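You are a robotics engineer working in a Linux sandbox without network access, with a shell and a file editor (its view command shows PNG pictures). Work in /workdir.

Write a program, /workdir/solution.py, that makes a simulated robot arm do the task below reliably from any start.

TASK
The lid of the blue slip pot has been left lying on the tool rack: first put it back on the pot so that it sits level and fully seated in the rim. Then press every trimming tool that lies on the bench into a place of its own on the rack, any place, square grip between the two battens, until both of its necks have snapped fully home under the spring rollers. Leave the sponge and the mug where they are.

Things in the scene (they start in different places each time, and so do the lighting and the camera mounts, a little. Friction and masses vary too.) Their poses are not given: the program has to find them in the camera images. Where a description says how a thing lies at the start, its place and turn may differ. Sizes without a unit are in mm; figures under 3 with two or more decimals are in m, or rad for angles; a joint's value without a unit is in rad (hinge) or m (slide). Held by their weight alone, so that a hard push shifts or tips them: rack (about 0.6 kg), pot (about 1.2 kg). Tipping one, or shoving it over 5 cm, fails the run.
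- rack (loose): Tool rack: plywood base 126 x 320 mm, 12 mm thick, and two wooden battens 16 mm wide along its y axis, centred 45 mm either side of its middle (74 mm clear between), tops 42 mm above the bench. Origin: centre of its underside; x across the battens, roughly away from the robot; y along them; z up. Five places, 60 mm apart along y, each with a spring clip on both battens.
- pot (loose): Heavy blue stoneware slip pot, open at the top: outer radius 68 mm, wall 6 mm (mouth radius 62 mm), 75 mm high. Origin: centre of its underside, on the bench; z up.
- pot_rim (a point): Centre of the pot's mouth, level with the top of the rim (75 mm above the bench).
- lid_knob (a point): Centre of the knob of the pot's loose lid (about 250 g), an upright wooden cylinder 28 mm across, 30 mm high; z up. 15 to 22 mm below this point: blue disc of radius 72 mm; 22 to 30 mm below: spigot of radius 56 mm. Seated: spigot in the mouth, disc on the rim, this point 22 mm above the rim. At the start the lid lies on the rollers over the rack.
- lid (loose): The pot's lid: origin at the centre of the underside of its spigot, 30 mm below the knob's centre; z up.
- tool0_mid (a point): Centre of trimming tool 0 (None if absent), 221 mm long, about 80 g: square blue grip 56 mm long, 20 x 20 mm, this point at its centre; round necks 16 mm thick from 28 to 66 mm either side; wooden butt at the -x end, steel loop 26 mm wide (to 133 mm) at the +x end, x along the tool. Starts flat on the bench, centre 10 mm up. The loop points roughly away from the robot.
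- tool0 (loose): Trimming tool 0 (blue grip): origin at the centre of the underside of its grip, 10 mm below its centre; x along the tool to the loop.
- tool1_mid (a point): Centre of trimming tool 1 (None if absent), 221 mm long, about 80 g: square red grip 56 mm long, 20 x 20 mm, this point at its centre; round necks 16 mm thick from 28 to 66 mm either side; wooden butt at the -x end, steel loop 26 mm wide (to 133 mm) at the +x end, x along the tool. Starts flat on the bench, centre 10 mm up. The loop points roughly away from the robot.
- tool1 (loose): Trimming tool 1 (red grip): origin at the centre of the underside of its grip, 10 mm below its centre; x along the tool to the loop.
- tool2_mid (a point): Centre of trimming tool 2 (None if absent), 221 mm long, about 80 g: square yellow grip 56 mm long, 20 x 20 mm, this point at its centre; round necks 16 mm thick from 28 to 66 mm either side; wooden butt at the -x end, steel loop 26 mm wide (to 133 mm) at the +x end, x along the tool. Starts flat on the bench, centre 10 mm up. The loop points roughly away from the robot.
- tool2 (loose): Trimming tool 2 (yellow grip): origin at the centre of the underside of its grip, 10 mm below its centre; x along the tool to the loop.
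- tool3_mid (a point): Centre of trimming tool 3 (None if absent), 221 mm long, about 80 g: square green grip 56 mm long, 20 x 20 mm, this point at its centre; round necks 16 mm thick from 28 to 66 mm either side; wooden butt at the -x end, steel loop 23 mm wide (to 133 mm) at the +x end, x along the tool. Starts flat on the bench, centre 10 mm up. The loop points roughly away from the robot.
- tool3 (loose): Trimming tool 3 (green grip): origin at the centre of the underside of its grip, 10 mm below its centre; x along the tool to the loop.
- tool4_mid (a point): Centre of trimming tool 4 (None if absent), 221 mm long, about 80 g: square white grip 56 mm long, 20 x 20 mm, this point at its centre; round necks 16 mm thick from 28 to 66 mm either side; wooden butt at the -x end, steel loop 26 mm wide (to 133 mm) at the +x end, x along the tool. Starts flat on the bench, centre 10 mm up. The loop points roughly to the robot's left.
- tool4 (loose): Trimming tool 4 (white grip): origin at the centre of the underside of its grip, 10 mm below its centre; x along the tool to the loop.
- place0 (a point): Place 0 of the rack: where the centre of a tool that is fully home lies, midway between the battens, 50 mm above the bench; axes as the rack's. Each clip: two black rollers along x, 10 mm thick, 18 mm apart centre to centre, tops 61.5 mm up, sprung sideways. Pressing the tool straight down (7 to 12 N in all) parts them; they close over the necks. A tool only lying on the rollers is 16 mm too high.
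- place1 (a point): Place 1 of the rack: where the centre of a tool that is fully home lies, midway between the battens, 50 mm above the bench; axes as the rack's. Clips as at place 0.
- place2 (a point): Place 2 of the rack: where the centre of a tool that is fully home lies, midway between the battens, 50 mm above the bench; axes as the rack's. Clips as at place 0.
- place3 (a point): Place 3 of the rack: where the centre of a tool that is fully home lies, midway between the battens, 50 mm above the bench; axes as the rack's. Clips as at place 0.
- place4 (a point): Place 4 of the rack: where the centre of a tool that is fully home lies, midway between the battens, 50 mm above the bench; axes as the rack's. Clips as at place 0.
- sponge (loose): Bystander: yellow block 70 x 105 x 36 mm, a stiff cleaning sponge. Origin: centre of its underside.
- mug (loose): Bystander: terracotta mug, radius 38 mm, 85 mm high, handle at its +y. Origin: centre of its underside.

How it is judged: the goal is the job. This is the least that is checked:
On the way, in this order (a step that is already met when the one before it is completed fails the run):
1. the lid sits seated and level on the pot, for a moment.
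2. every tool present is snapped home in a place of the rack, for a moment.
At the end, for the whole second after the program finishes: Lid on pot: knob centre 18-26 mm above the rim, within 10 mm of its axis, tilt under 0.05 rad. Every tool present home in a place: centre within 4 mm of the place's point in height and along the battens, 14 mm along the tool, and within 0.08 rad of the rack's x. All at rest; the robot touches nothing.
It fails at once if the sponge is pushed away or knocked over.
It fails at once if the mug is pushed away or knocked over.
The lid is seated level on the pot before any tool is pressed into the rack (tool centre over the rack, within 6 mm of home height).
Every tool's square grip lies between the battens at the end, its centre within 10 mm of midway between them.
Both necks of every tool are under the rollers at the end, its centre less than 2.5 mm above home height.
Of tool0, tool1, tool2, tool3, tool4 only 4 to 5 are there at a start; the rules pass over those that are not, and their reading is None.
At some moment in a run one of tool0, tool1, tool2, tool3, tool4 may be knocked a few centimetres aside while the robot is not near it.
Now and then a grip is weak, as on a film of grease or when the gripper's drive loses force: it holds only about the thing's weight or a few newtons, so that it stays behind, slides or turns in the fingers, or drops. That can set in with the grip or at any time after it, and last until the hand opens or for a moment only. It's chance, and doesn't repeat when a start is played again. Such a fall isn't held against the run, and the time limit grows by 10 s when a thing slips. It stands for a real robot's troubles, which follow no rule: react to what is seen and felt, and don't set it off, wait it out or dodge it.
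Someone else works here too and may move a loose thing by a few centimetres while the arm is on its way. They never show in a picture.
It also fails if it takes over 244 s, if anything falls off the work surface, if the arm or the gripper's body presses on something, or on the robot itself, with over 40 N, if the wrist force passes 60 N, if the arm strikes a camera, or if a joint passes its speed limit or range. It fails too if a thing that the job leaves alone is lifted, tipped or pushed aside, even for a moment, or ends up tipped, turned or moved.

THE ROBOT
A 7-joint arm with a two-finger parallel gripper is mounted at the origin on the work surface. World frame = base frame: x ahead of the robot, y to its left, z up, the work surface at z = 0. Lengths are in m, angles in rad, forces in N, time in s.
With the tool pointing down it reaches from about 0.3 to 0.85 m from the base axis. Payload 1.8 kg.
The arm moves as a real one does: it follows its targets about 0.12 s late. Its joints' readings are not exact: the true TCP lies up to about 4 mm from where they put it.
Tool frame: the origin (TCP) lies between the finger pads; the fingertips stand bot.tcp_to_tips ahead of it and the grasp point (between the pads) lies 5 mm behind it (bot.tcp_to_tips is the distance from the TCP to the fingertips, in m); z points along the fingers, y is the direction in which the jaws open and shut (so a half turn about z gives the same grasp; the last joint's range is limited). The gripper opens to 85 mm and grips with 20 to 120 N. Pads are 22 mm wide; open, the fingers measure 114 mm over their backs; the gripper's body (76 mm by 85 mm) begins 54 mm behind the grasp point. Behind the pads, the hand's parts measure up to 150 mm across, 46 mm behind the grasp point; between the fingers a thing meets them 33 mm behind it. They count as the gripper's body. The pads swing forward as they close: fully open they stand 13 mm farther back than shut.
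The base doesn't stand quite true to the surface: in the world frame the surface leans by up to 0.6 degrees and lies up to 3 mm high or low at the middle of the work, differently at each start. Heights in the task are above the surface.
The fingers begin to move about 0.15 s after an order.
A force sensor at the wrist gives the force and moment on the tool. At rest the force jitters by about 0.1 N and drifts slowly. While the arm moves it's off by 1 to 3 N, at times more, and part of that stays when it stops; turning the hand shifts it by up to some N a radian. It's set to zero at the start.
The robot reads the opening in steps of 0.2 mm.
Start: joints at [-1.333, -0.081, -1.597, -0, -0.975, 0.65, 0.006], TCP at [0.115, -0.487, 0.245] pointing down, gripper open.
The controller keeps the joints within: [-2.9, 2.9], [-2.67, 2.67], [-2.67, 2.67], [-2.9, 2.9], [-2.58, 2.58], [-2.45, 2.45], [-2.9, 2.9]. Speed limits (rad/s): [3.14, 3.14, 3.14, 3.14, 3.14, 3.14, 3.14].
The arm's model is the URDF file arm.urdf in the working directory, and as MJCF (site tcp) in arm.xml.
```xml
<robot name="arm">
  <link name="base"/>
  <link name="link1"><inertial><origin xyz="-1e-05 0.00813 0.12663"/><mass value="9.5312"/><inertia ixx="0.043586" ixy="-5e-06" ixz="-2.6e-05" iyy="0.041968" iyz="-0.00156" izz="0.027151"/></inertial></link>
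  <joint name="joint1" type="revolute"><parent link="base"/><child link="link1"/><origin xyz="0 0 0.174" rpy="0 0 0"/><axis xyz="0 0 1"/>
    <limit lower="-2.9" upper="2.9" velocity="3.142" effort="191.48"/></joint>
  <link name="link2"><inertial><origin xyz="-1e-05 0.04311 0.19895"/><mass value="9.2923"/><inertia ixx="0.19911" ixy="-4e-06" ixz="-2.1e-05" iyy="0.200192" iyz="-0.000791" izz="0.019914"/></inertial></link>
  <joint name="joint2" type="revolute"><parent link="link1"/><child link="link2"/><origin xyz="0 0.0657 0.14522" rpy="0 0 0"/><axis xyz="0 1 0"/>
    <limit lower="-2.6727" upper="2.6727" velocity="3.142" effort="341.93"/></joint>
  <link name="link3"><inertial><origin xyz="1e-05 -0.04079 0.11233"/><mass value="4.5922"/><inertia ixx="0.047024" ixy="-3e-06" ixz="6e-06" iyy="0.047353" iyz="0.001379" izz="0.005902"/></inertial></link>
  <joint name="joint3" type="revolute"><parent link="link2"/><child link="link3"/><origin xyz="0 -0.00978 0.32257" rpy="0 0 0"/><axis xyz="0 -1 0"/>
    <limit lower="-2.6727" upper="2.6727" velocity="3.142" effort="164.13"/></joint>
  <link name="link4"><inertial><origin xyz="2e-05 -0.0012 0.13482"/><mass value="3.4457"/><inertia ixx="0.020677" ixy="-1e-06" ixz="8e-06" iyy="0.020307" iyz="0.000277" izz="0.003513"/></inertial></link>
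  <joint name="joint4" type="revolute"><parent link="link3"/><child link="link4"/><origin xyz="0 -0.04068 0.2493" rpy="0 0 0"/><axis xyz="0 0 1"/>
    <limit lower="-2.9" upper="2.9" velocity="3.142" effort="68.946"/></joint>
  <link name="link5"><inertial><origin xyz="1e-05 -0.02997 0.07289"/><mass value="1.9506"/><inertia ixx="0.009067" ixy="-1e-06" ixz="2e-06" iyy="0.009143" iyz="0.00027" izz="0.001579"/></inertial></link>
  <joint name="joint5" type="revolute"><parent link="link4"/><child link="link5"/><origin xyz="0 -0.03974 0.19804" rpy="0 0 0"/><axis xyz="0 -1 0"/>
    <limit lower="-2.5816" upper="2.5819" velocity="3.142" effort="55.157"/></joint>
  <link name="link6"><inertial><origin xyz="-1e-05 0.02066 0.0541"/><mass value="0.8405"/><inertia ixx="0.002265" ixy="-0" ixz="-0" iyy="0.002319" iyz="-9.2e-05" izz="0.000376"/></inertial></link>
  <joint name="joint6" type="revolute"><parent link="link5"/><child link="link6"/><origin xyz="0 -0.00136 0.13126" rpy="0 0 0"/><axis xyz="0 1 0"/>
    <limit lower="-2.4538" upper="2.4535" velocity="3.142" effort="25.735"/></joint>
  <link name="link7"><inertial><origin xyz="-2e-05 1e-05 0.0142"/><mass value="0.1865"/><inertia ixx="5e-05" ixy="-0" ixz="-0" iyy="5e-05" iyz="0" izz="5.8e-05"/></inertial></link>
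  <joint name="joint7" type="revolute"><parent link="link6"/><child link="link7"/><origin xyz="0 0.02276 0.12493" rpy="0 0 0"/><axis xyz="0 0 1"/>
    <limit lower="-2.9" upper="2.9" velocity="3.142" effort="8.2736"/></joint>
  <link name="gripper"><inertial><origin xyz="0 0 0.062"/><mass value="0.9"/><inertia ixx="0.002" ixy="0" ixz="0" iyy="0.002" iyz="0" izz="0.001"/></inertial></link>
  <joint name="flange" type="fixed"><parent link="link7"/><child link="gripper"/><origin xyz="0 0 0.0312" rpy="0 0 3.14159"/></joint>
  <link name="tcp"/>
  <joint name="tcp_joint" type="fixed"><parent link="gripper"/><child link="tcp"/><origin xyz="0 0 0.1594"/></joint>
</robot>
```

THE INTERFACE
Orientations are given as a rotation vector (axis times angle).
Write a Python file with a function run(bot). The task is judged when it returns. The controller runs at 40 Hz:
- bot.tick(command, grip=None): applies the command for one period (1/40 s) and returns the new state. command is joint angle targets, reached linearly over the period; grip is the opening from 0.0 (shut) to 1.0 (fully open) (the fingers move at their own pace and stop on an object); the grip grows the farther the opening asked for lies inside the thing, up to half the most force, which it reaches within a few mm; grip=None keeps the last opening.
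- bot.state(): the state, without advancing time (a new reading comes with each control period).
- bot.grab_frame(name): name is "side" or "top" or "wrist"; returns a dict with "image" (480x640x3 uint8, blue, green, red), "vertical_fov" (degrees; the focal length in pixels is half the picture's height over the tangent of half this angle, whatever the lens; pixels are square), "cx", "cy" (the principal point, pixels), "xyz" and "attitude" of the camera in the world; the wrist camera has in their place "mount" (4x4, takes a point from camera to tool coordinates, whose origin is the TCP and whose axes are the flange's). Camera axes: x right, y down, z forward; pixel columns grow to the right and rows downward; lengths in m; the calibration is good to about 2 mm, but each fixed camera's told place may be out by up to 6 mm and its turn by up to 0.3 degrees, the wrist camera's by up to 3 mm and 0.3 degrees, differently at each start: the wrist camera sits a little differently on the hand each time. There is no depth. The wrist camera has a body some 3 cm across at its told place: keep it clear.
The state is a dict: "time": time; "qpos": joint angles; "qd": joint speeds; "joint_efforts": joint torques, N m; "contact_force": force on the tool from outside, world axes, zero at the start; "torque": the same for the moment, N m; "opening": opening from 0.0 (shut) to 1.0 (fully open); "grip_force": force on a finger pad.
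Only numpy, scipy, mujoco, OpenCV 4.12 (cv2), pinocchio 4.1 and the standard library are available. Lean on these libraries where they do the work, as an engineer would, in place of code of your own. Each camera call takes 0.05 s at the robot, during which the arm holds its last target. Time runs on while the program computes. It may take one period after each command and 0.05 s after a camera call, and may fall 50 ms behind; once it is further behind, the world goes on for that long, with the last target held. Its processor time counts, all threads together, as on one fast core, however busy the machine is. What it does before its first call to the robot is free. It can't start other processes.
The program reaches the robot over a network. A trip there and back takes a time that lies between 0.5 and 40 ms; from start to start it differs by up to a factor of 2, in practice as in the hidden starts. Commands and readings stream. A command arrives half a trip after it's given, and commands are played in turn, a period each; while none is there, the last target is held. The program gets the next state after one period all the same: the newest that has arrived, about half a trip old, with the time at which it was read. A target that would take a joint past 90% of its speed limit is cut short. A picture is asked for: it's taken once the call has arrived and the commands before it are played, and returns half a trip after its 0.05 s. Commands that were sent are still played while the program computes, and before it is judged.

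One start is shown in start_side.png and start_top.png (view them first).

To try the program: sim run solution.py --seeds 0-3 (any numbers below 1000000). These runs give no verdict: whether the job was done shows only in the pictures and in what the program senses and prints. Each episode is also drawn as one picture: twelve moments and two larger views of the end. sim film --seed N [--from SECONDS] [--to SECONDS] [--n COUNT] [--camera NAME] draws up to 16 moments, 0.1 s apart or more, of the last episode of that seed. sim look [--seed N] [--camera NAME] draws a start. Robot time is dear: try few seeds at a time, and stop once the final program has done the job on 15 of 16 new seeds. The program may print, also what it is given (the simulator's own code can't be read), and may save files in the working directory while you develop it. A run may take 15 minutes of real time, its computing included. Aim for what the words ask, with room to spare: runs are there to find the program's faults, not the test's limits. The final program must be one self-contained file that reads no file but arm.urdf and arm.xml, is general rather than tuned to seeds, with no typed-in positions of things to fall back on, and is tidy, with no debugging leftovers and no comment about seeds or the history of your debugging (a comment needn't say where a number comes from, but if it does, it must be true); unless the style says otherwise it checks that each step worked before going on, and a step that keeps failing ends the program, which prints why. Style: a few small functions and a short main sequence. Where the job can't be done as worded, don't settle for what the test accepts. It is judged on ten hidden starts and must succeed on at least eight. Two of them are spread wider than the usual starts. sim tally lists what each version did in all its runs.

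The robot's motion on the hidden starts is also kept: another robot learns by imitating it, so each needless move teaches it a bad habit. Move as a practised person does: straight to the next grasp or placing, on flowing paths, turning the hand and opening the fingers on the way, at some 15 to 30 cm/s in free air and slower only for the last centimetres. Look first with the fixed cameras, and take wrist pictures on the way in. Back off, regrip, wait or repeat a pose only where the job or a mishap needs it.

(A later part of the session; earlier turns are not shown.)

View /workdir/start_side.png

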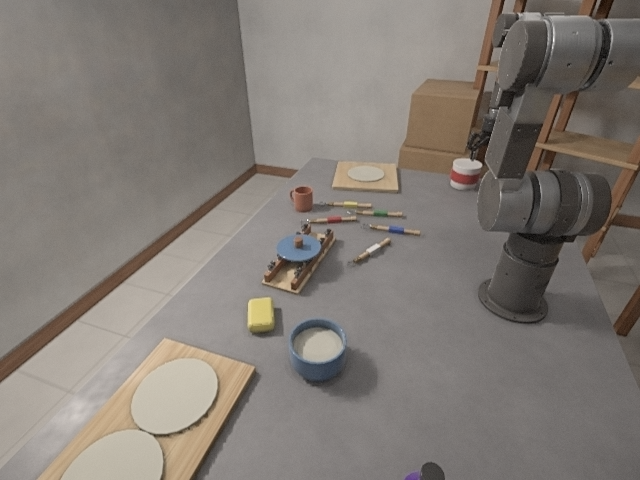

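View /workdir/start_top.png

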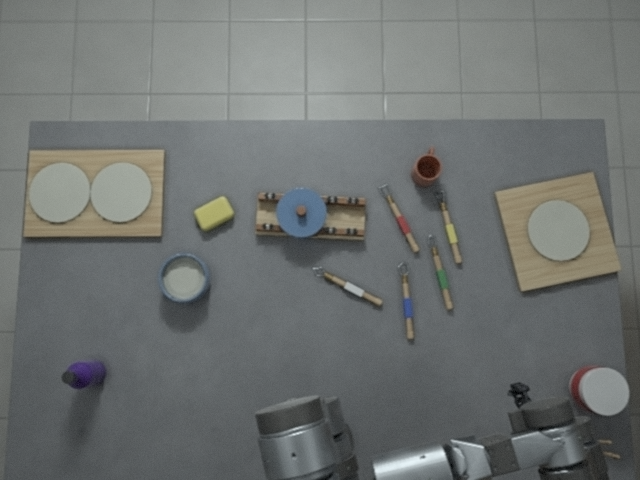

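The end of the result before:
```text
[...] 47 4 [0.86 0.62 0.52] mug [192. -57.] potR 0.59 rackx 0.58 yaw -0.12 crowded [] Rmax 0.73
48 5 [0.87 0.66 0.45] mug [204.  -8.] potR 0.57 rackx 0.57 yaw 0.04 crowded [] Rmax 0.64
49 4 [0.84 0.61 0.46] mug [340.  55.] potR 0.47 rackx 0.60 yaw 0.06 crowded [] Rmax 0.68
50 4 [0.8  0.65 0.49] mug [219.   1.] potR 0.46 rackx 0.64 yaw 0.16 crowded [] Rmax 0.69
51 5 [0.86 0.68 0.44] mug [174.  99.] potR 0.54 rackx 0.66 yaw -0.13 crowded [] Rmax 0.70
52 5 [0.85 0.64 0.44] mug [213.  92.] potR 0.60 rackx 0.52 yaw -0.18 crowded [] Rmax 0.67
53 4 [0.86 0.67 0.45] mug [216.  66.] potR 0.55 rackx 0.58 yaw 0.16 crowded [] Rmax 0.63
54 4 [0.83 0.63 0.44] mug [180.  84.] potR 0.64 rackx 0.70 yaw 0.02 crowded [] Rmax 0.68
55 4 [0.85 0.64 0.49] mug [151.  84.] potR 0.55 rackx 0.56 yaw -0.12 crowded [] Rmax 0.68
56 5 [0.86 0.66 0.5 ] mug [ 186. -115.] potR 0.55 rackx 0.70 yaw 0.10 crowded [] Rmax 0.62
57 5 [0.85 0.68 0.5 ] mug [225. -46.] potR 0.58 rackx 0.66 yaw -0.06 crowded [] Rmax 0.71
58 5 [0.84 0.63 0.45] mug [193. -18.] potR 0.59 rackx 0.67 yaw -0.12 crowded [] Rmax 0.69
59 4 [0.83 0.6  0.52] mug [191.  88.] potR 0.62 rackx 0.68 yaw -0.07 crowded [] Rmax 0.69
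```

```bash
cd /workdir; python - <<'E'
import cv2,numpy as np
im=[cv2.imread(f'tops/{i}.png')[130:360,170:550] for i in (27,29,40,42,43,44,46,47,49,50,53,54,55,59,38,41)]
cv2.imwrite('m.png',np.vstack([np.hstack(im[i:i+4]) for i in range(0,16,4)]))
E
cat solution.py; awk 'length>120{print FILENAME": "FNR}' solution.py
```

View /workdir/m.png

```text
"""Put the lid back on the slip pot, then press every trimming tool into the rack.

Things are found by fitting models of their colour edges to the pictures: roughly in the fixed
cameras, exactly in the wrist camera on the way in. A pose is (x, y, z, roll, pitch, yaw).
"""
from collections import deque
from contextlib import suppress
from functools import partial
from itertools import chain, product

import cv2
import mujoco
import numpy as np
from scipy.spatial.transform import Rotation

cv2.setNumThreads(1)

X, Y, Z, ROLL, PITCH, YAW = range(6)
UP = np.array([0.0, 0.0, 1.0])

# Sizes. A tool's origin is the centre of its grip; the others' are as in the task.
GRIP_WIDTH, KNOB_WIDTH, MAX_OPENING = 0.020, 0.028, 0.085
LID_RADIUS, LID_ON_RACK, LID_ON_POT = 0.072, 0.0615, 0.067
TOOL_ON_BENCH, TOOL_HOME = 0.010, 0.050
PLACES = (-0.12, -0.06, 0.0, 0.06, 0.12)
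REACH = (0.25, 0.88)
FALLEN_TOOL = ((0.01, 0), (0.03, 0), (0.05, 0), (0.07, 0), (0.04, -0.3), (0.04, 0.3))     # heights and slopes to try
SLIPPED_TOOL = ((-0.008, 0), (0.016, 0), (0, -0.2), (0, 0.2), (0, -0.4), (0, 0.4))      # rises and slopes to try

# Weights on log (blue, green, red) that turn the step across an edge into a contrast of about 1 or more.
WARM, BLUE, BROWN = (-6, 0, 6), (6, 0, -6), (0, -6, 6)
DARK, BRASS, SLIP = (0, 0, -3), (-4, 4, 0), (-6, 0, 8)
GRIP_CONTRAST = {"blue": (4, -4, 0), "red": (2, -5, 3), "yellow": (-5, 7, -2),
                 "green": (-1, 5, -4), "white": (7, 0, -4)}
# Typical (log red/green, log green/blue) of the grips and of wood.
CHROMA = {"blue": (-0.15, -0.42), "red": (0.58, 0.0), "yellow": (0.08, 0.35), "green": (-0.31, 0.25),
          "white": (0.0, 0.0), "wood": (0.15, 0.13)}


class Mishap(Exception):
    """A step did not work; it may be tried again."""


class Unseen(Mishap):
    """A thing is not where it was expected in a picture."""


# ---------------------------------------------------------------- geometry and edge models

def pose_at(x, y, z, yaw=0.0):
    return np.array([x, y, z, 0.0, 0.0, yaw])


def lifted(pose, height):
    return pose + pose_at(0, 0, height)


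def level(pose, z):
    return pose_at(pose[X], pose[Y], z, pose[YAW])


def rotation(pose):
    return Rotation.from_euler("xyz", pose[..., 3:]).as_matrix()


def to_world(pose, points):
    return np.asarray(points) @ rotation(pose).T + pose[:3]


def to_local(pose, point):
    return (point[:3] - pose[:3]) @ rotation(pose)


def tilt(pose):
    return np.hypot(pose[ROLL], pose[PITCH])


def in_reach(point):
    return REACH[0] < np.hypot(point[X], point[Y]) < REACH[1] and point[X] > 0.15


def corners(xs, ys, zs):
    return np.array(list(product(xs, ys, zs)))


def edge(start, end, z, wall, normal, contrast, count):
    """Samples of a straight top edge. Rows: point, outward normal, height of the wall below, contrast."""
    xy = np.linspace(start, end, 2 * count + 1)[1::2]
    return np.array([[*p, z, *normal, 0, wall, *contrast] for p in xy])


def sides(x0, x1, y, half, z, wall, contrast, count):
    """Both long edges of a bar that runs along x."""
    return np.vstack([edge((x0, y + s * half), (x1, y + s * half), z, wall, (0, s), contrast, count)
                      for s in (-1, 1)])


def ends(x, half, y0, y1, z, wall, contrast, count):
    """Both edges of a bar that face along x."""
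    return np.vstack([edge((x + s * half, y0), (x + s * half, y1), z, wall, (s, 0), contrast, count)
                      for s in (-1, 1)])


def circle(radius, z, wall, contrast, count):
    angles = np.arange(count) * 2 * np.pi / count
    return np.array([[radius * c, radius * s, z, c, s, 0, wall, *contrast]
                     for c, s in zip(np.cos(angles), np.sin(angles))])


def grip_model(colour, y=0.0, z=0.0):
    contrast = GRIP_CONTRAST[colour]
    return np.vstack([sides(-0.026, 0.026, y, 0.010, z + 0.009, 0.018, contrast, 8),
                      ends(0, 0.028, y - 0.005, y + 0.005, z + 0.0095, 0.002, contrast, 5)])


def tool_model(colour):
    return np.vstack([grip_model(colour),
                      sides(0.032, 0.064, 0, 0.008, 0.003, 0.006, WARM, 5),
                      sides(-0.066, -0.032, 0, 0.008, 0.003, 0.006, WARM, 5),
                      sides(-0.082, -0.070, 0, 0.0095, 0.004, 0.008, WARM, 2),
                      sides(0.074, 0.094, 0, 0.007, 0.003, 0.006, BRASS, 5),
                      edge((0.071, -0.005), (0.071, 0.005), 0.006, 0, (-1, 0), BRASS, 7)])


def rack_model(racked):
    """Base, battens, rollers, and the grips of the tools in it (racked: place -> colour)."""
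    parts = [ends(0, 0.063, -0.15, 0.15, 0.012, 0.012, WARM, 12),
             sides(-0.03, 0.03, 0, 0.160, 0.012, 0.012, WARM, 14)]
    for x in (-0.045, 0.045):
        parts.append(sides(x - 0.006, x + 0.006, 0, 0.156, 0.042, 0.030, BROWN, 3))
        parts.append(ends(x, 0.008, -0.15, 0.15, 0.042, 0.030, BROWN, 20))
        for y, side in product(PLACES, (-1, 1)):
            roller = y + side * (0.0115 if y in racked else 0.009)
            parts.append(sides(x - 0.004, x + 0.004, roller, 0.005, 0.0585, 0.004, DARK, 2))
            parts.append(ends(x, 0.009, roller, roller, 0.0585, 0.004, DARK, 1))
    return np.vstack(parts + [grip_model(colour, y, TOOL_HOME) for y, colour in racked.items()])


LID_MODEL = np.vstack([circle(0.0714, 0.015, 0.007, BLUE, 40), circle(0.0138, 0.0435, 0.0285, WARM, 16)])
POT_MODEL = circle(0.0676, 0.075, 0.075, BLUE, 60)
# From afar the thin rim hardly shows, but the pale slip inside it does.
OPEN_POT_MODEL = np.vstack([circle(0.069, 0.075, 0.075, BLUE, 20), circle(0.058, 0.060, 0, SLIP, 32)])


# ---------------------------------------------------------------- vision

class View:
    """A picture in log colour with its camera's pose. Hidden parts read as NaN."""

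    LOG = np.log(np.arange(256, dtype=np.float32) + 15)

    def __init__(self, frame, rot, origin):
        self.origin = origin
        self.focal = frame["image"].shape[0] / 2 / np.tan(np.radians(frame["vertical_fov"] / 2))
        lens = np.array([[self.focal, 0, frame["cx"]], [0, self.focal, frame["cy"]], [0, 0, 1]])
        self.camera = lens @ np.c_[rot.T, -rot.T @ origin]
        self.image = cv2.LUT(cv2.GaussianBlur(frame["image"], (3, 3), 0.7), self.LOG)
        tints = np.diff(self.image[::12, ::12].reshape(-1, 3))
        self.tint = np.median(tints[np.argsort(np.abs(tints).sum(1))[:len(tints) // 3]], 0)

    def colour_error(self, log_colour, name):
        """How far a colour is from a typical one, allowing for the light's tint and for more or less saturation."""
        chroma, typical = (np.diff(log_colour) - self.tint)[::-1], np.array(CHROMA[name])
        saturation = np.clip(chroma @ typical / (typical @ typical + 1e-9), 0.7, 2.5)
        return np.linalg.norm(chroma - saturation * typical)

    def project(self, points):
        """Pixels of an array of world points."""
        return cv2.perspectiveTransform(np.float32(points).reshape(-1, 1, 3), self.camera).reshape(*points.shape[:-1], 2)

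    def sample(self, points):
        """Log colours at a 2-D array of world points."""
        return cv2.remap(self.image, self.project(points), None, cv2.INTER_LINEAR, borderValue=(np.nan,) * 3)

    def hide(self, points):
        cv2.fillConvexPoly(self.image, cv2.convexHull(self.project(points).astype(np.int32)), (np.nan,) * 3)

    def outline(self, model, pose):
        """The model's silhouette points: the foot of each wall that faces the camera, else its top."""
        facing = ((to_local(pose, self.origin) - model[:, :3]) * model[:, 3:6]).sum(1) > 0
        return model[:, :3] - np.outer(facing * model[:, 6], UP)

    def scores(self, model, poses, margin):
        """For each pose, the share of the visible edges that show their contrast across +-margin."""
        points, normals = self.outline(model, poses[len(poses) // 2]), margin * model[:, 3:6]
        rots, origins = np.float32(rotation(poses).transpose(0, 2, 1)), np.float32(poses[:, None, :3])
        inner, outer = (self.sample(np.float32(points + s * normals) @ rots + origins) for s in (-1, 1))
        votes = np.tanh(np.einsum("pmc,mc->pm", inner - outer, np.float32(model[:, 7:])))
        return np.nansum(votes, 1) / (np.isfinite(votes).sum(1) + 0.1 * len(model))

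    def ranked(self, model, pose, margin, x=(0,), y=(0,), yaw=(0,)):
        """Poses and scores, best first, on a grid: turned by each yaw, then shifted along their own x and y."""
        dx, dy, turn = (g.ravel() for g in np.meshgrid(x, y, yaw))
        poses = np.tile(pose, (len(dx), 1))
        poses[:, YAW] += turn
        c, s = np.cos(poses[:, YAW]), np.sin(poses[:, YAW])
        poses[:, X] += c * dx - s * dy
        poses[:, Y] += s * dx + c * dy
        scores = self.scores(model, poses, margin)
        order = np.argsort(-scores)
        return poses[order], scores[order]

    def search(self, *args, **grid):
        poses, scores = self.ranked(*args, **grid)
        return poses[0], scores[0]

    def refine(self, model, start, height=0.02, lean=(1e-4, 1e-4)):
        """Robust least squares on the nearest edges; height and lean are how far z, roll and pitch may be off."""
        pose = start.copy()
        pixel = np.linalg.norm(pose[:3] - self.origin) / self.focal
        prior = 2 * pixel / np.array([0.02, 0.02, height, *lean, 0.2])
        for span in np.array([0.006, 0.005, 0.004, 0.003, 0.002, 0.0015]) + pixel:
            points, normals, rot = self.outline(model, pose), model[:, 3:6], rotation(pose)
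            offsets = np.linspace(-span, span, 25)
            colours = self.sample(to_world(pose, points[:, None] + offsets[:, None] * normals[:, None]))
            profile = np.einsum("mkc,mc->mk", colours, model[:, 7:])
            steps = np.nan_to_num(profile[:, :-4] - profile[:, 4:]).clip(0)
            peak = steps.max(1)
            crest = (steps - 0.6 * peak[:, None]).clip(0)
            error = crest @ offsets[2:-2] / (crest.sum(1) + 1e-9)
            rays = points - to_local(pose, self.origin)
            across = normals - np.outer((normals * rays).sum(1) / rays[:, 2], UP)
            jacobian = np.hstack([across @ rot.T, np.cross(points, across)])
            move = np.zeros(6)
            for _ in range(3):
                weight = np.tanh(peak) ** 2 / (1 + ((error - jacobian @ move) / (span / 4)) ** 2)
                move = np.linalg.solve(jacobian.T * weight @ jacobian + np.diag(prior ** 2),
                                       jacobian.T * weight @ error + prior ** 2 * (start - pose))
            pose += move
        return pose, self.scores(model, pose[None], 0.001 + 1.6 * pixel)[0]


def spread(half, step):
    count = round(half / step)
    return np.arange(-count, count + 1) * step


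def best(fits, least):
    """The best of some (pose, score) fits, or None if it is not convincing."""
    pose, score = max(fits, key=lambda fit: fit[1], default=(None, 0.0))
    return pose if score > least else None


def at_height(view, pose, z):
    """The pose moved along the camera's line of sight to height z."""
    moved = pose.copy()
    moved[:3] = view.origin + (pose[:3] - view.origin) * (z - view.origin[Z]) / (pose[Z] - view.origin[Z])
    return moved


def tipped(pose, roll, pitch):
    return pose + [0, 0, 0, roll, pitch, 0]


def find_round(view, model, guess, radius):
    """Rough fit of the lid or the pot, searched for within the radius of the guess."""
    step = max(0.004, radius / 60)
    grid, fine = spread(radius, step), spread(0.006, 0.002)
    pose, _ = view.search(model[::2], guess, 0.001 + step, x=grid, y=grid)
    return view.search(model, pose, 0.003, x=fine, y=fine)[0]


def find_lid(view, guess, radius, fallen=False):
    """The lid's pose. A fallen lid is tried at several heights and leans."""
    poses = [find_round(view, LID_MODEL, guess, radius)]
    if fallen:
        poses = [find_round(view, LID_MODEL, level(at_height(view, guess, z), z), radius) for z in (0.01, 0.04, 0.07)]
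        poses = [find_round(view, LID_MODEL, tipped(pose, roll, pitch), 0.02)
                 for pose in poses for roll, pitch in product((-0.3, 0, 0.3), repeat=2)]
    return best([view.refine(LID_MODEL, pose, lean=(0.15, 0.15)) for pose in poses], 0.5)


def find_pot(view, guess, radius, model=POT_MODEL):
    return best([view.refine(model, find_round(view, model, guess, radius), height=0.002)], 0.4)


def find_rack(view, guess, racked, radius, turn):
    """The long edges suggest a few centre lines, along which the clips are sought. The clips repeat,
    so the result is compared with itself one place to either side: the ends and the racked tools decide."""
    model = rack_model(racked)
    lengthwise = model[(model[:, 3] != 0) & (model[:, Z] < 0.05)][::2]
    lines = [guess]
    for pose in view.ranked(lengthwise, guess, 0.003, x=spread(radius, 0.003), yaw=spread(turn, 0.03))[0][:60]:
        if all(abs(to_local(line, pose)[X]) + 0.1 * abs(line[YAW] - pose[YAW]) > 0.005 for line in lines):
            lines.append(pose)
    fits = [view.search(model, line, 0.003, y=spread(radius, 0.003)) for line in lines[:5]]
    poses = [view.search(model, pose, 0.002, x=spread(0.009, 0.003), yaw=spread(0.04, 0.02))[0]
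             for pose, _ in sorted(fits, key=lambda fit: -fit[1])[:2]]
    pose = best([view.refine(model, pose) for pose in poses], 0.2)
    if pose is None:
        return None
    shifts = [y for y in (-0.06, 0, 0.06) if y == 0 or abs(to_local(pose, guess)[Y] - y) < radius]
    return best([view.refine(model, view.search(model, pose, 0.002, y=shifts)[0])], 0.3)


def grip_candidates(view, colour, guess, radius):
    """Points near the guess where a spot of about a grip's size and colour stands out, best first."""
    grid = spread(radius + 0.02, 0.004)
    plane = np.stack(np.meshgrid(guess[X] + grid, guess[Y] + grid, guess[Z] + 0.01), -1)[:, :, 0]
    colours = view.sample(plane)
    visible = np.isfinite(colours[..., 0])
    colours[~visible] = colours[visible].mean(0) if visible.any() else 0
    fine, coarse = (cv2.GaussianBlur(colours, (0, 0), sigma) for sigma in (1.8, 5))
    spot = (fine - coarse) @ np.float32(GRIP_CONTRAST[colour])
    peaks = map(tuple, np.argwhere((spot == cv2.dilate(spot, np.ones((7, 7)))) & (spot > 0.2) & visible))
    points = [plane[p] - 0.01 * UP for p in sorted(peaks, key=lambda p: -spot[p])
              if view.colour_error(colours[p], colour) < 0.2]
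    return [point for point in points if in_reach(point)]


def grip_colour(view, tool):
    colours = view.sample(to_world(tool, corners(spread(0.016, 0.004), spread(0.003, 0.003), [0.01]))[None])[0]
    mean = np.nansum(colours, 0) / max(1, np.isfinite(colours[:, 0]).sum())
    return min(CHROMA, key=lambda name: view.colour_error(mean, name))


def find_tool(view, colour, guess, radius, least=0.5, fallen=False):
    """The tool's pose, with its loop at the end that is nearer to the guessed direction.
    A fallen tool is tried at several heights and slopes."""
    model, fits = tool_model(colour), []
< truncated lines 321-504 >
...View(frame, rot @ frame["mount"][:3, :3], position + rot @ frame["mount"][:3, 3])
        view.hand = self.hand_pose(joints)
        hide_fingers(view, view.hand, self.width)
        return view


def travel(arm, goal):
    """Straight up until clear of everything, then across to the goal."""
    if arm.lead[Z] < TRAVEL_HEIGHT - 0.02:
        arm.move(lifted(arm.lead, 0.015), 0.1)
    if arm.lead[Z] < TRAVEL_HEIGHT - 0.005:
        arm.move(level(arm.lead, TRAVEL_HEIGHT))
    arm.move(goal)


def close_in(arm, aim, entry, hover, sight, speed=CLOSING):
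    """Comes in from aim + entry to aim + hover and returns the aim as sight(wrist view) corrects it.
    A thing that has been moved is followed and looked at again; one not seen is sought from farther back."""
    travel(arm, aim + entry)
    for _ in range(4):
        arm.move(aim + hover, speed)
        try:
            expected, aim = aim, sight(arm.wrist_view())
            if np.linalg.norm((aim - expected)[:3]) < 0.022 and abs(aim[YAW] - expected[YAW]) < 0.25:
                return aim
        except Unseen:
            arm.move(lifted(aim + entry, 0.02))
            arm.settle()
            aim = sight(arm.wrist_view())
        arm.move(aim + (entry + hover) / 2)
    raise Mishap("it is somewhere else at every look")


def seen(pose, name):
    if pose is None:
        raise Unseen(f"cannot see the {name}")
    if not in_reach(pose):
        raise Mishap(f"the {name} is out of reach")
    return pose


def carried(hand, offset):
    """Pose of a thing that sits at this offset in the hand (both are poses, the offset in hand axes)."""
    return np.r_[to_world(hand, offset[:3]), hand[3:] + offset[3:]]


def offset_in(hand, thing):
    return np.r_[to_local(hand, thing), thing[3:] - hand[3:]]


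def hand_for(target, offset):
    """The hand pose that brings a thing held at this offset to the target."""
    hand = pose_at(0, 0, 0, target[YAW] - offset[YAW])
    hand[:3] = target[:3] - to_world(hand, offset[:3])
    return hand


def let_go(arm, opening):
    """Ends a carry that went wrong: a thing still in the hand is put back where it was taken from."""
    with suppress(Mishap):
        if arm.held_width:
            travel(arm, level(arm.grasped_at, TRAVEL_HEIGHT + 0.02))
            arm.move(lifted(arm.grasped_at, 0.07), CLOSING)
            arm.lower(lifted(arm.grasped_at, 0.002), CREEP, 15)
    arm.set_opening(opening)


# ---------------------------------------------------------------- the scene

WORK_CENTRE, WORK_RADIUS = pose_at(0.55, 0, 0), 0.62    # a search this wide covers the arm's reach


class Scene:
    """The latest known poses, first taken from the top camera."""

    def __init__(self, view):
        self.tools, self.racked = {}, {}
        self.lid = seen(find_lid(view, level(WORK_CENTRE, LID_ON_RACK), 0.4), "lid")
        hide_lid(view, self.lid)
        self.pot = seen(find_pot(view, WORK_CENTRE, WORK_RADIUS, OPEN_POT_MODEL), "pot")
        self.rack = seen(find_rack(view, level(self.lid, 0), {}, 0.11, 0.7), "rack")
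        self.find_new_tools(view)

    def find_new_tools(self, view):
        for colour in GRIP_CONTRAST:
            if colour not in self.tools and colour not in self.racked.values():
                loop = np.pi / 2 if colour == "white" else 0.0
                tool = find_tool(view, colour, pose_at(*WORK_CENTRE[:2], TOOL_ON_BENCH, loop), WORK_RADIUS)
                if tool is not None:
                    self.tools[colour] = tool

    def next_tool(self):
        """From left to right, so that a tool in front of the rack goes before others overhang it."""
        return max(self.tools, key=lambda colour: self.tools[colour][Y], default=None)

    def look_ahead(self, view, but=None):
        """Checks where the remaining tools lie now or, if none is left, that none was overlooked."""
        remaining = self.tools.keys() - {but}
        for colour in remaining:
            if (tool := find_tool(view, colour, self.tools[colour], 0.12)) is not None:
                self.tools[colour] = tool
        if not remaining:
            self.find_new_tools(view)

    def next_place(self):
        """The leftmost of as many free places as are needed, counted from the tools' side."""
        return [y for y in PLACES if y not in self.racked][:len(self.tools)][-1]

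    def home(self, place):
        return carried(self.rack, pose_at(0, place, TOOL_HOME))

    def place_under(self, tool):
        """The free place whose clips the tool lies on or in, if any."""
        for place in set(PLACES) - self.racked.keys():
            off = offset_in(self.home(place), tool)
            if abs(off[X]) < 0.009 and abs(off[Y]) < 0.004 and -0.01 < off[Z] < 0.025 and abs(off[YAW]) < 0.07:
                return place
        return None


def look_for(arm, name, guess, find):
    """After a mishap: looks down from near the guess, then from higher up, then with the top camera.
    Returns the thing's pose and the view that shows it."""
    for height in (0.18, 0.32):
        travel(arm, pose_at(*guess[:2], height + guess[Z] / 2, arm.lead[YAW]))
        arm.settle()
        view = arm.wrist_view()
        if (pose := find(view, guess, 0.6 * height)) is not None:
            return seen(pose, name), view
    travel(arm, pose_at(0.3, -0.4 * np.sign(guess[Y]), 0.3))
    arm.settle()
    view = arm.top_view()
    return seen(find(view, pose_at(*WORK_CENTRE[:2], guess[Z], guess[YAW]), WORK_RADIUS), name), view


# ---------------------------------------------------------------- the lid

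LID_OPENING = 0.060
KNOB_HOLD = 0.036       # the TCP above the lid's underside: the fingertips stay 7 mm above the disc


def pick_lid(arm, scene):
    """Grasps the knob with the hand turned so that the wrist camera will see the pot past the lid."""
    dx, dy = (scene.pot - scene.lid)[:2]
    yaw = np.clip(np.arctan2(dy, dx) - np.pi / 4, -1.5, 1.5) if np.hypot(dx, dy) > 0.1 else arm.lead[YAW]
    turn = Rotation.from_euler("z", yaw)

    def grasp_pose():
        lid = scene.lid if tilt(scene.lid) > 0.06 else level(scene.lid, scene.lid[Z])
        return np.r_[to_world(lid, KNOB_HOLD * UP), (Rotation.from_euler("xy", lid[3:5]) * turn).as_euler("xyz")]

    def sight(view):
        scene.lid = seen(find_lid(view, scene.lid, 0.07), "lid")
        return grasp_pose()

    arm.set_opening(LID_OPENING)
    aim = close_in(arm, grasp_pose(), pose_at(0, 0, 0.11), pose_at(0, 0, 0.04), sight)
    arm.move(carried(aim, pose_at(0, 0, 0.022)), 0.08)
    if arm.lower(aim, CREEP, 8) and arm.hand[Z] > aim[Z] + 0.01:
        raise Mishap("the fingers were stopped above the knob")
    arm.grasp(KNOB_WIDTH)


def put_lid(arm, scene):
    """Carries the lid in at a slant, which keeps the pot's far rim in view, and sets it down."""
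    yaw = arm.lead[YAW]
    offset = pose_at(0, 0, -KNOB_HOLD, -yaw)
    back = -pose_at(np.cos(yaw + np.pi / 4), np.sin(yaw + np.pi / 4), 0)

    def seat_pose():
        return hand_for(lifted(scene.pot, LID_ON_POT), offset)

    def sight(view):
        nonlocal offset
        lid = seen(find_held(view, LID_MODEL, carried(view.hand, offset)), "lid in the hand")
        offset = offset_in(view.hand, lid)
        hide_lid(view, lid)
        scene.pot = seen(find_pot(view, scene.pot, 0.07), "pot")
        return seat_pose()

    for _ in range(2):
        aim = close_in(arm, seat_pose(), lifted(0.07 * back, 0.055), lifted(0.005 * back, 0.035), sight, 0.12)
        arm.move(lifted(aim, 0.022), 0.06)
        arm.lower(lifted(aim, -0.015), 0.03, 6)
        if arm.hand[Z] < aim[Z] + 0.007:    # a spigot that lands on the rim stops 8 mm higher than a seated one
            return


def check_lid(arm, scene):
    """Looks at the lid while rising from it. With its spigot on the rim it would lean by over 0.06 rad."""
    arm.move(lifted(arm.lead, 0.085), CLOSING)
    scene.lid = seen(find_lid(arm.wrist_view(), scene.lid, 0.03), "lid")
    off = scene.lid - lifted(scene.pot, LID_ON_POT)
    if np.hypot(off[X], off[Y]) > 0.012 or abs(off[Z]) > 0.01 or tilt(scene.lid) > 0.035:
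        raise Mishap("the lid is not seated")


def seat_lid(arm, scene, attempt):
    if attempt:
        scene.lid, _ = look_for(arm, "lid", scene.lid, partial(find_lid, fallen=True))
    pick_lid(arm, scene)
    if not attempt:     # the lid, seen from close by, tells the height of the bench
        scene.pot[Z] = np.clip(scene.lid[Z] - LID_ON_RACK, -0.006, 0.006)
    try:
        put_lid(arm, scene)
    except Mishap:
        let_go(arm, LID_OPENING)
        scene.lid = pose_at(*arm.hand[:2], LID_ON_RACK)
        raise
    scene.lid = lifted(scene.pot, LID_ON_POT)
    arm.set_opening(LID_OPENING)
    arm.tick()
    scene.look_ahead(arm.top_view())
    arm.await_opening()
    check_lid(arm, scene)


# ---------------------------------------------------------------- the tools

TOOL_OPENING, TIGHT_OPENING = 0.038, 0.029
TOOL_HOLD = 0.011       # the TCP above a grip's centre: the fingertips stay 7 mm above the bench
GRASP_SHIFTS = (0, 0, 0.014, -0.014)    # along the grip, by attempt, in case something is in the fingers' way
PRESS_FORCE = 16.0


def crowded(scene, colour):
    """Whether the rack or another tool lies where the open fingers would come down."""
    tool = scene.tools[colour]
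    near_rack = (np.abs(to_local(scene.rack, tool)[:2]) < (0.063 + 0.038, 0.160 + 0.038)).all()
    others = [to_local(other, tool) for name, other in scene.tools.items() if name != colour]
    return near_rack or any(-0.10 < x < 0.145 and abs(y) < 0.045 for x, y, _ in others)


def pick_tool(arm, scene, colour, shift):
    def grasp_pose():
        tool = scene.tools[colour]
        arm.set_opening(TIGHT_OPENING if crowded(scene, colour) else TOOL_OPENING)
        return carried(tool if tilt(tool) > 0.08 else level(tool, tool[Z]), pose_at(shift, 0, TOOL_HOLD))

    def sight(view):
        scene.tools[colour] = seen(find_tool(view, colour, scene.tools[colour], 0.09, 0.4), f"{colour} tool")
        return grasp_pose()

    entry = pose_at(0, 0, TRAVEL_HEIGHT - 0.03)
    aim = close_in(arm, grasp_pose(), entry, pose_at(0, 0, 0.055 if crowded(scene, colour) else 0.04), sight)
    arm.move(carried(aim, pose_at(0, 0, 0.045 if crowded(scene, colour) else 0.018)), 0.08)
    if arm.lower(aim, CREEP, 8) and arm.hand[Z] > aim[Z] + 0.008:
        raise Mishap("the fingers were stopped above the grip")
    arm.grasp(GRIP_WIDTH)


def press_tool(arm, scene, colour, place, shift):
    """Carries the tool over the place and presses it in. Returns whether it met a firm stop."""
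    offset = pose_at(-shift, 0, -TOOL_HOLD)

    def sight(view):
        nonlocal offset
        tool = seen(find_held(view, tool_model(colour), carried(view.hand, offset), SLIPPED_TOOL), "tool in the hand")
        offset = offset_in(view.hand, tool)
        if abs(offset[PITCH]) > 0.25:
            raise Mishap("the tool has turned in the fingers")
        hide_tool(view, tool)
        scene.rack = seen(find_rack(view, scene.rack, scene.racked, 0.065, 0.25), "rack")
        return hand_for(scene.home(place), offset)

    for _ in range(3):
        aim = close_in(arm, hand_for(scene.home(place), offset), pose_at(0, 0, 0.095), pose_at(0, 0, 0.035), sight)
        droop = 0.05 * abs(offset[PITCH])
        arm.move(lifted(aim, 0.026 + droop), 0.06)
        firm = arm.lower(lifted(aim, -0.014), 0.035, PRESS_FORCE)
        if arm.hand[Z] < aim[Z] + 0.011 + droop:
            return firm
    raise Mishap("the tool does not go in between the rollers")


def push_tool(arm, scene, colour):
    """Presses home, with the shut fingertips, a tool that lies on its clips. Returns whether it met a firm stop."""
    tool = scene.tools[colour]
    touch = level(tool, tool[Z] + GRIP_WIDTH / 2 + arm.bot.tcp_to_tips)
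    arm.move(level(arm.lead, max(arm.lead[Z], touch[Z] + 0.02)), CLOSING)
    arm.move(lifted(touch, 0.02), CLOSING)
    arm.settle()
    arm.set_opening(0.0)
    firm = arm.lower(lifted(touch, -0.03), 0.035, PRESS_FORCE)
    arm.move(lifted(arm.lead, 0.02), CLOSING)
    arm.set_opening(TOOL_OPENING)
    return firm


def inspect_tool(arm, scene, colour, place):
    """Looks at the tool between the opened fingers. Returns whether it lies as low and level as when home."""
    scene.tools[colour] = scene.home(place)
    arm.await_opening()
    view = arm.wrist_view()
    tool = find_held(view, tool_model(colour), scene.home(place), SLIPPED_TOOL)
    scene.tools[colour] = seen(tool, f"{colour} tool")
    hide_tool(view, tool)
    rack, score = view.refine(rack_model(scene.racked), scene.rack, height=0.002)
    scene.rack = rack if score > 0.25 else scene.rack
    if scene.place_under(tool) != place:
        raise Mishap("the tool has missed its place")
    return tool[Z] < scene.home(place)[Z] + 0.004 and tilt(tool) < 0.08


def rack_tool(arm, scene, colour, attempt):
    place, home = None, False
    if attempt:
        scene.tools[colour], view = look_for(arm, f"{colour} tool", scene.tools[colour],
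                                             lambda view, *where: find_tool(view, colour, *where, 0.37, fallen=True))
        rack = find_rack(view, scene.rack, scene.racked, 0.03, 0.15)
        scene.rack = scene.rack if rack is None else rack
        place = scene.place_under(scene.tools[colour])
    if place is None:
        place, shift = scene.next_place(), GRASP_SHIFTS[attempt % len(GRASP_SHIFTS)]
        pick_tool(arm, scene, colour, shift)
        try:
            firm = press_tool(arm, scene, colour, place, shift)
        except Mishap:
            let_go(arm, TOOL_OPENING)
            scene.tools[colour] = level(arm.hand, TOOL_ON_BENCH)
            raise
        arm.set_opening(TOOL_OPENING)
        arm.tick()
        scene.look_ahead(arm.top_view(), but=colour)
        home = inspect_tool(arm, scene, colour, place) and firm
    if not home:
        firm = push_tool(arm, scene, colour)
        if not (inspect_tool(arm, scene, colour, place) and firm):
            raise Mishap("the tool is not home")
    scene.racked[place] = colour
    del scene.tools[colour]


# ---------------------------------------------------------------- the job

def persist(name, step, tries=6):
    """Runs step(attempt) until it works."""
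    for attempt in range(tries):
        try:
            return step(attempt)
        except Mishap as mishap:
            print(f"{name}: {mishap}")
    raise Mishap(f"{name} failed {tries} times")


def run(bot):
    arm = Arm(bot)
    try:
        scene = persist("surveying the bench", lambda _: Scene(arm.top_view()))
        persist("seating the lid", partial(seat_lid, arm, scene))
        while colour := scene.next_tool():
            persist(f"racking the {colour} tool", partial(rack_tool, arm, scene, colour))
        print(f"The lid is seated and {len(scene.racked)} tools are home.")
    except Mishap as mishap:
        print(f"Giving up: {mishap}")
    arm.move(lifted(arm.lead, 0.06), CLOSING)
    arm.settle()
solution.py: 169
```

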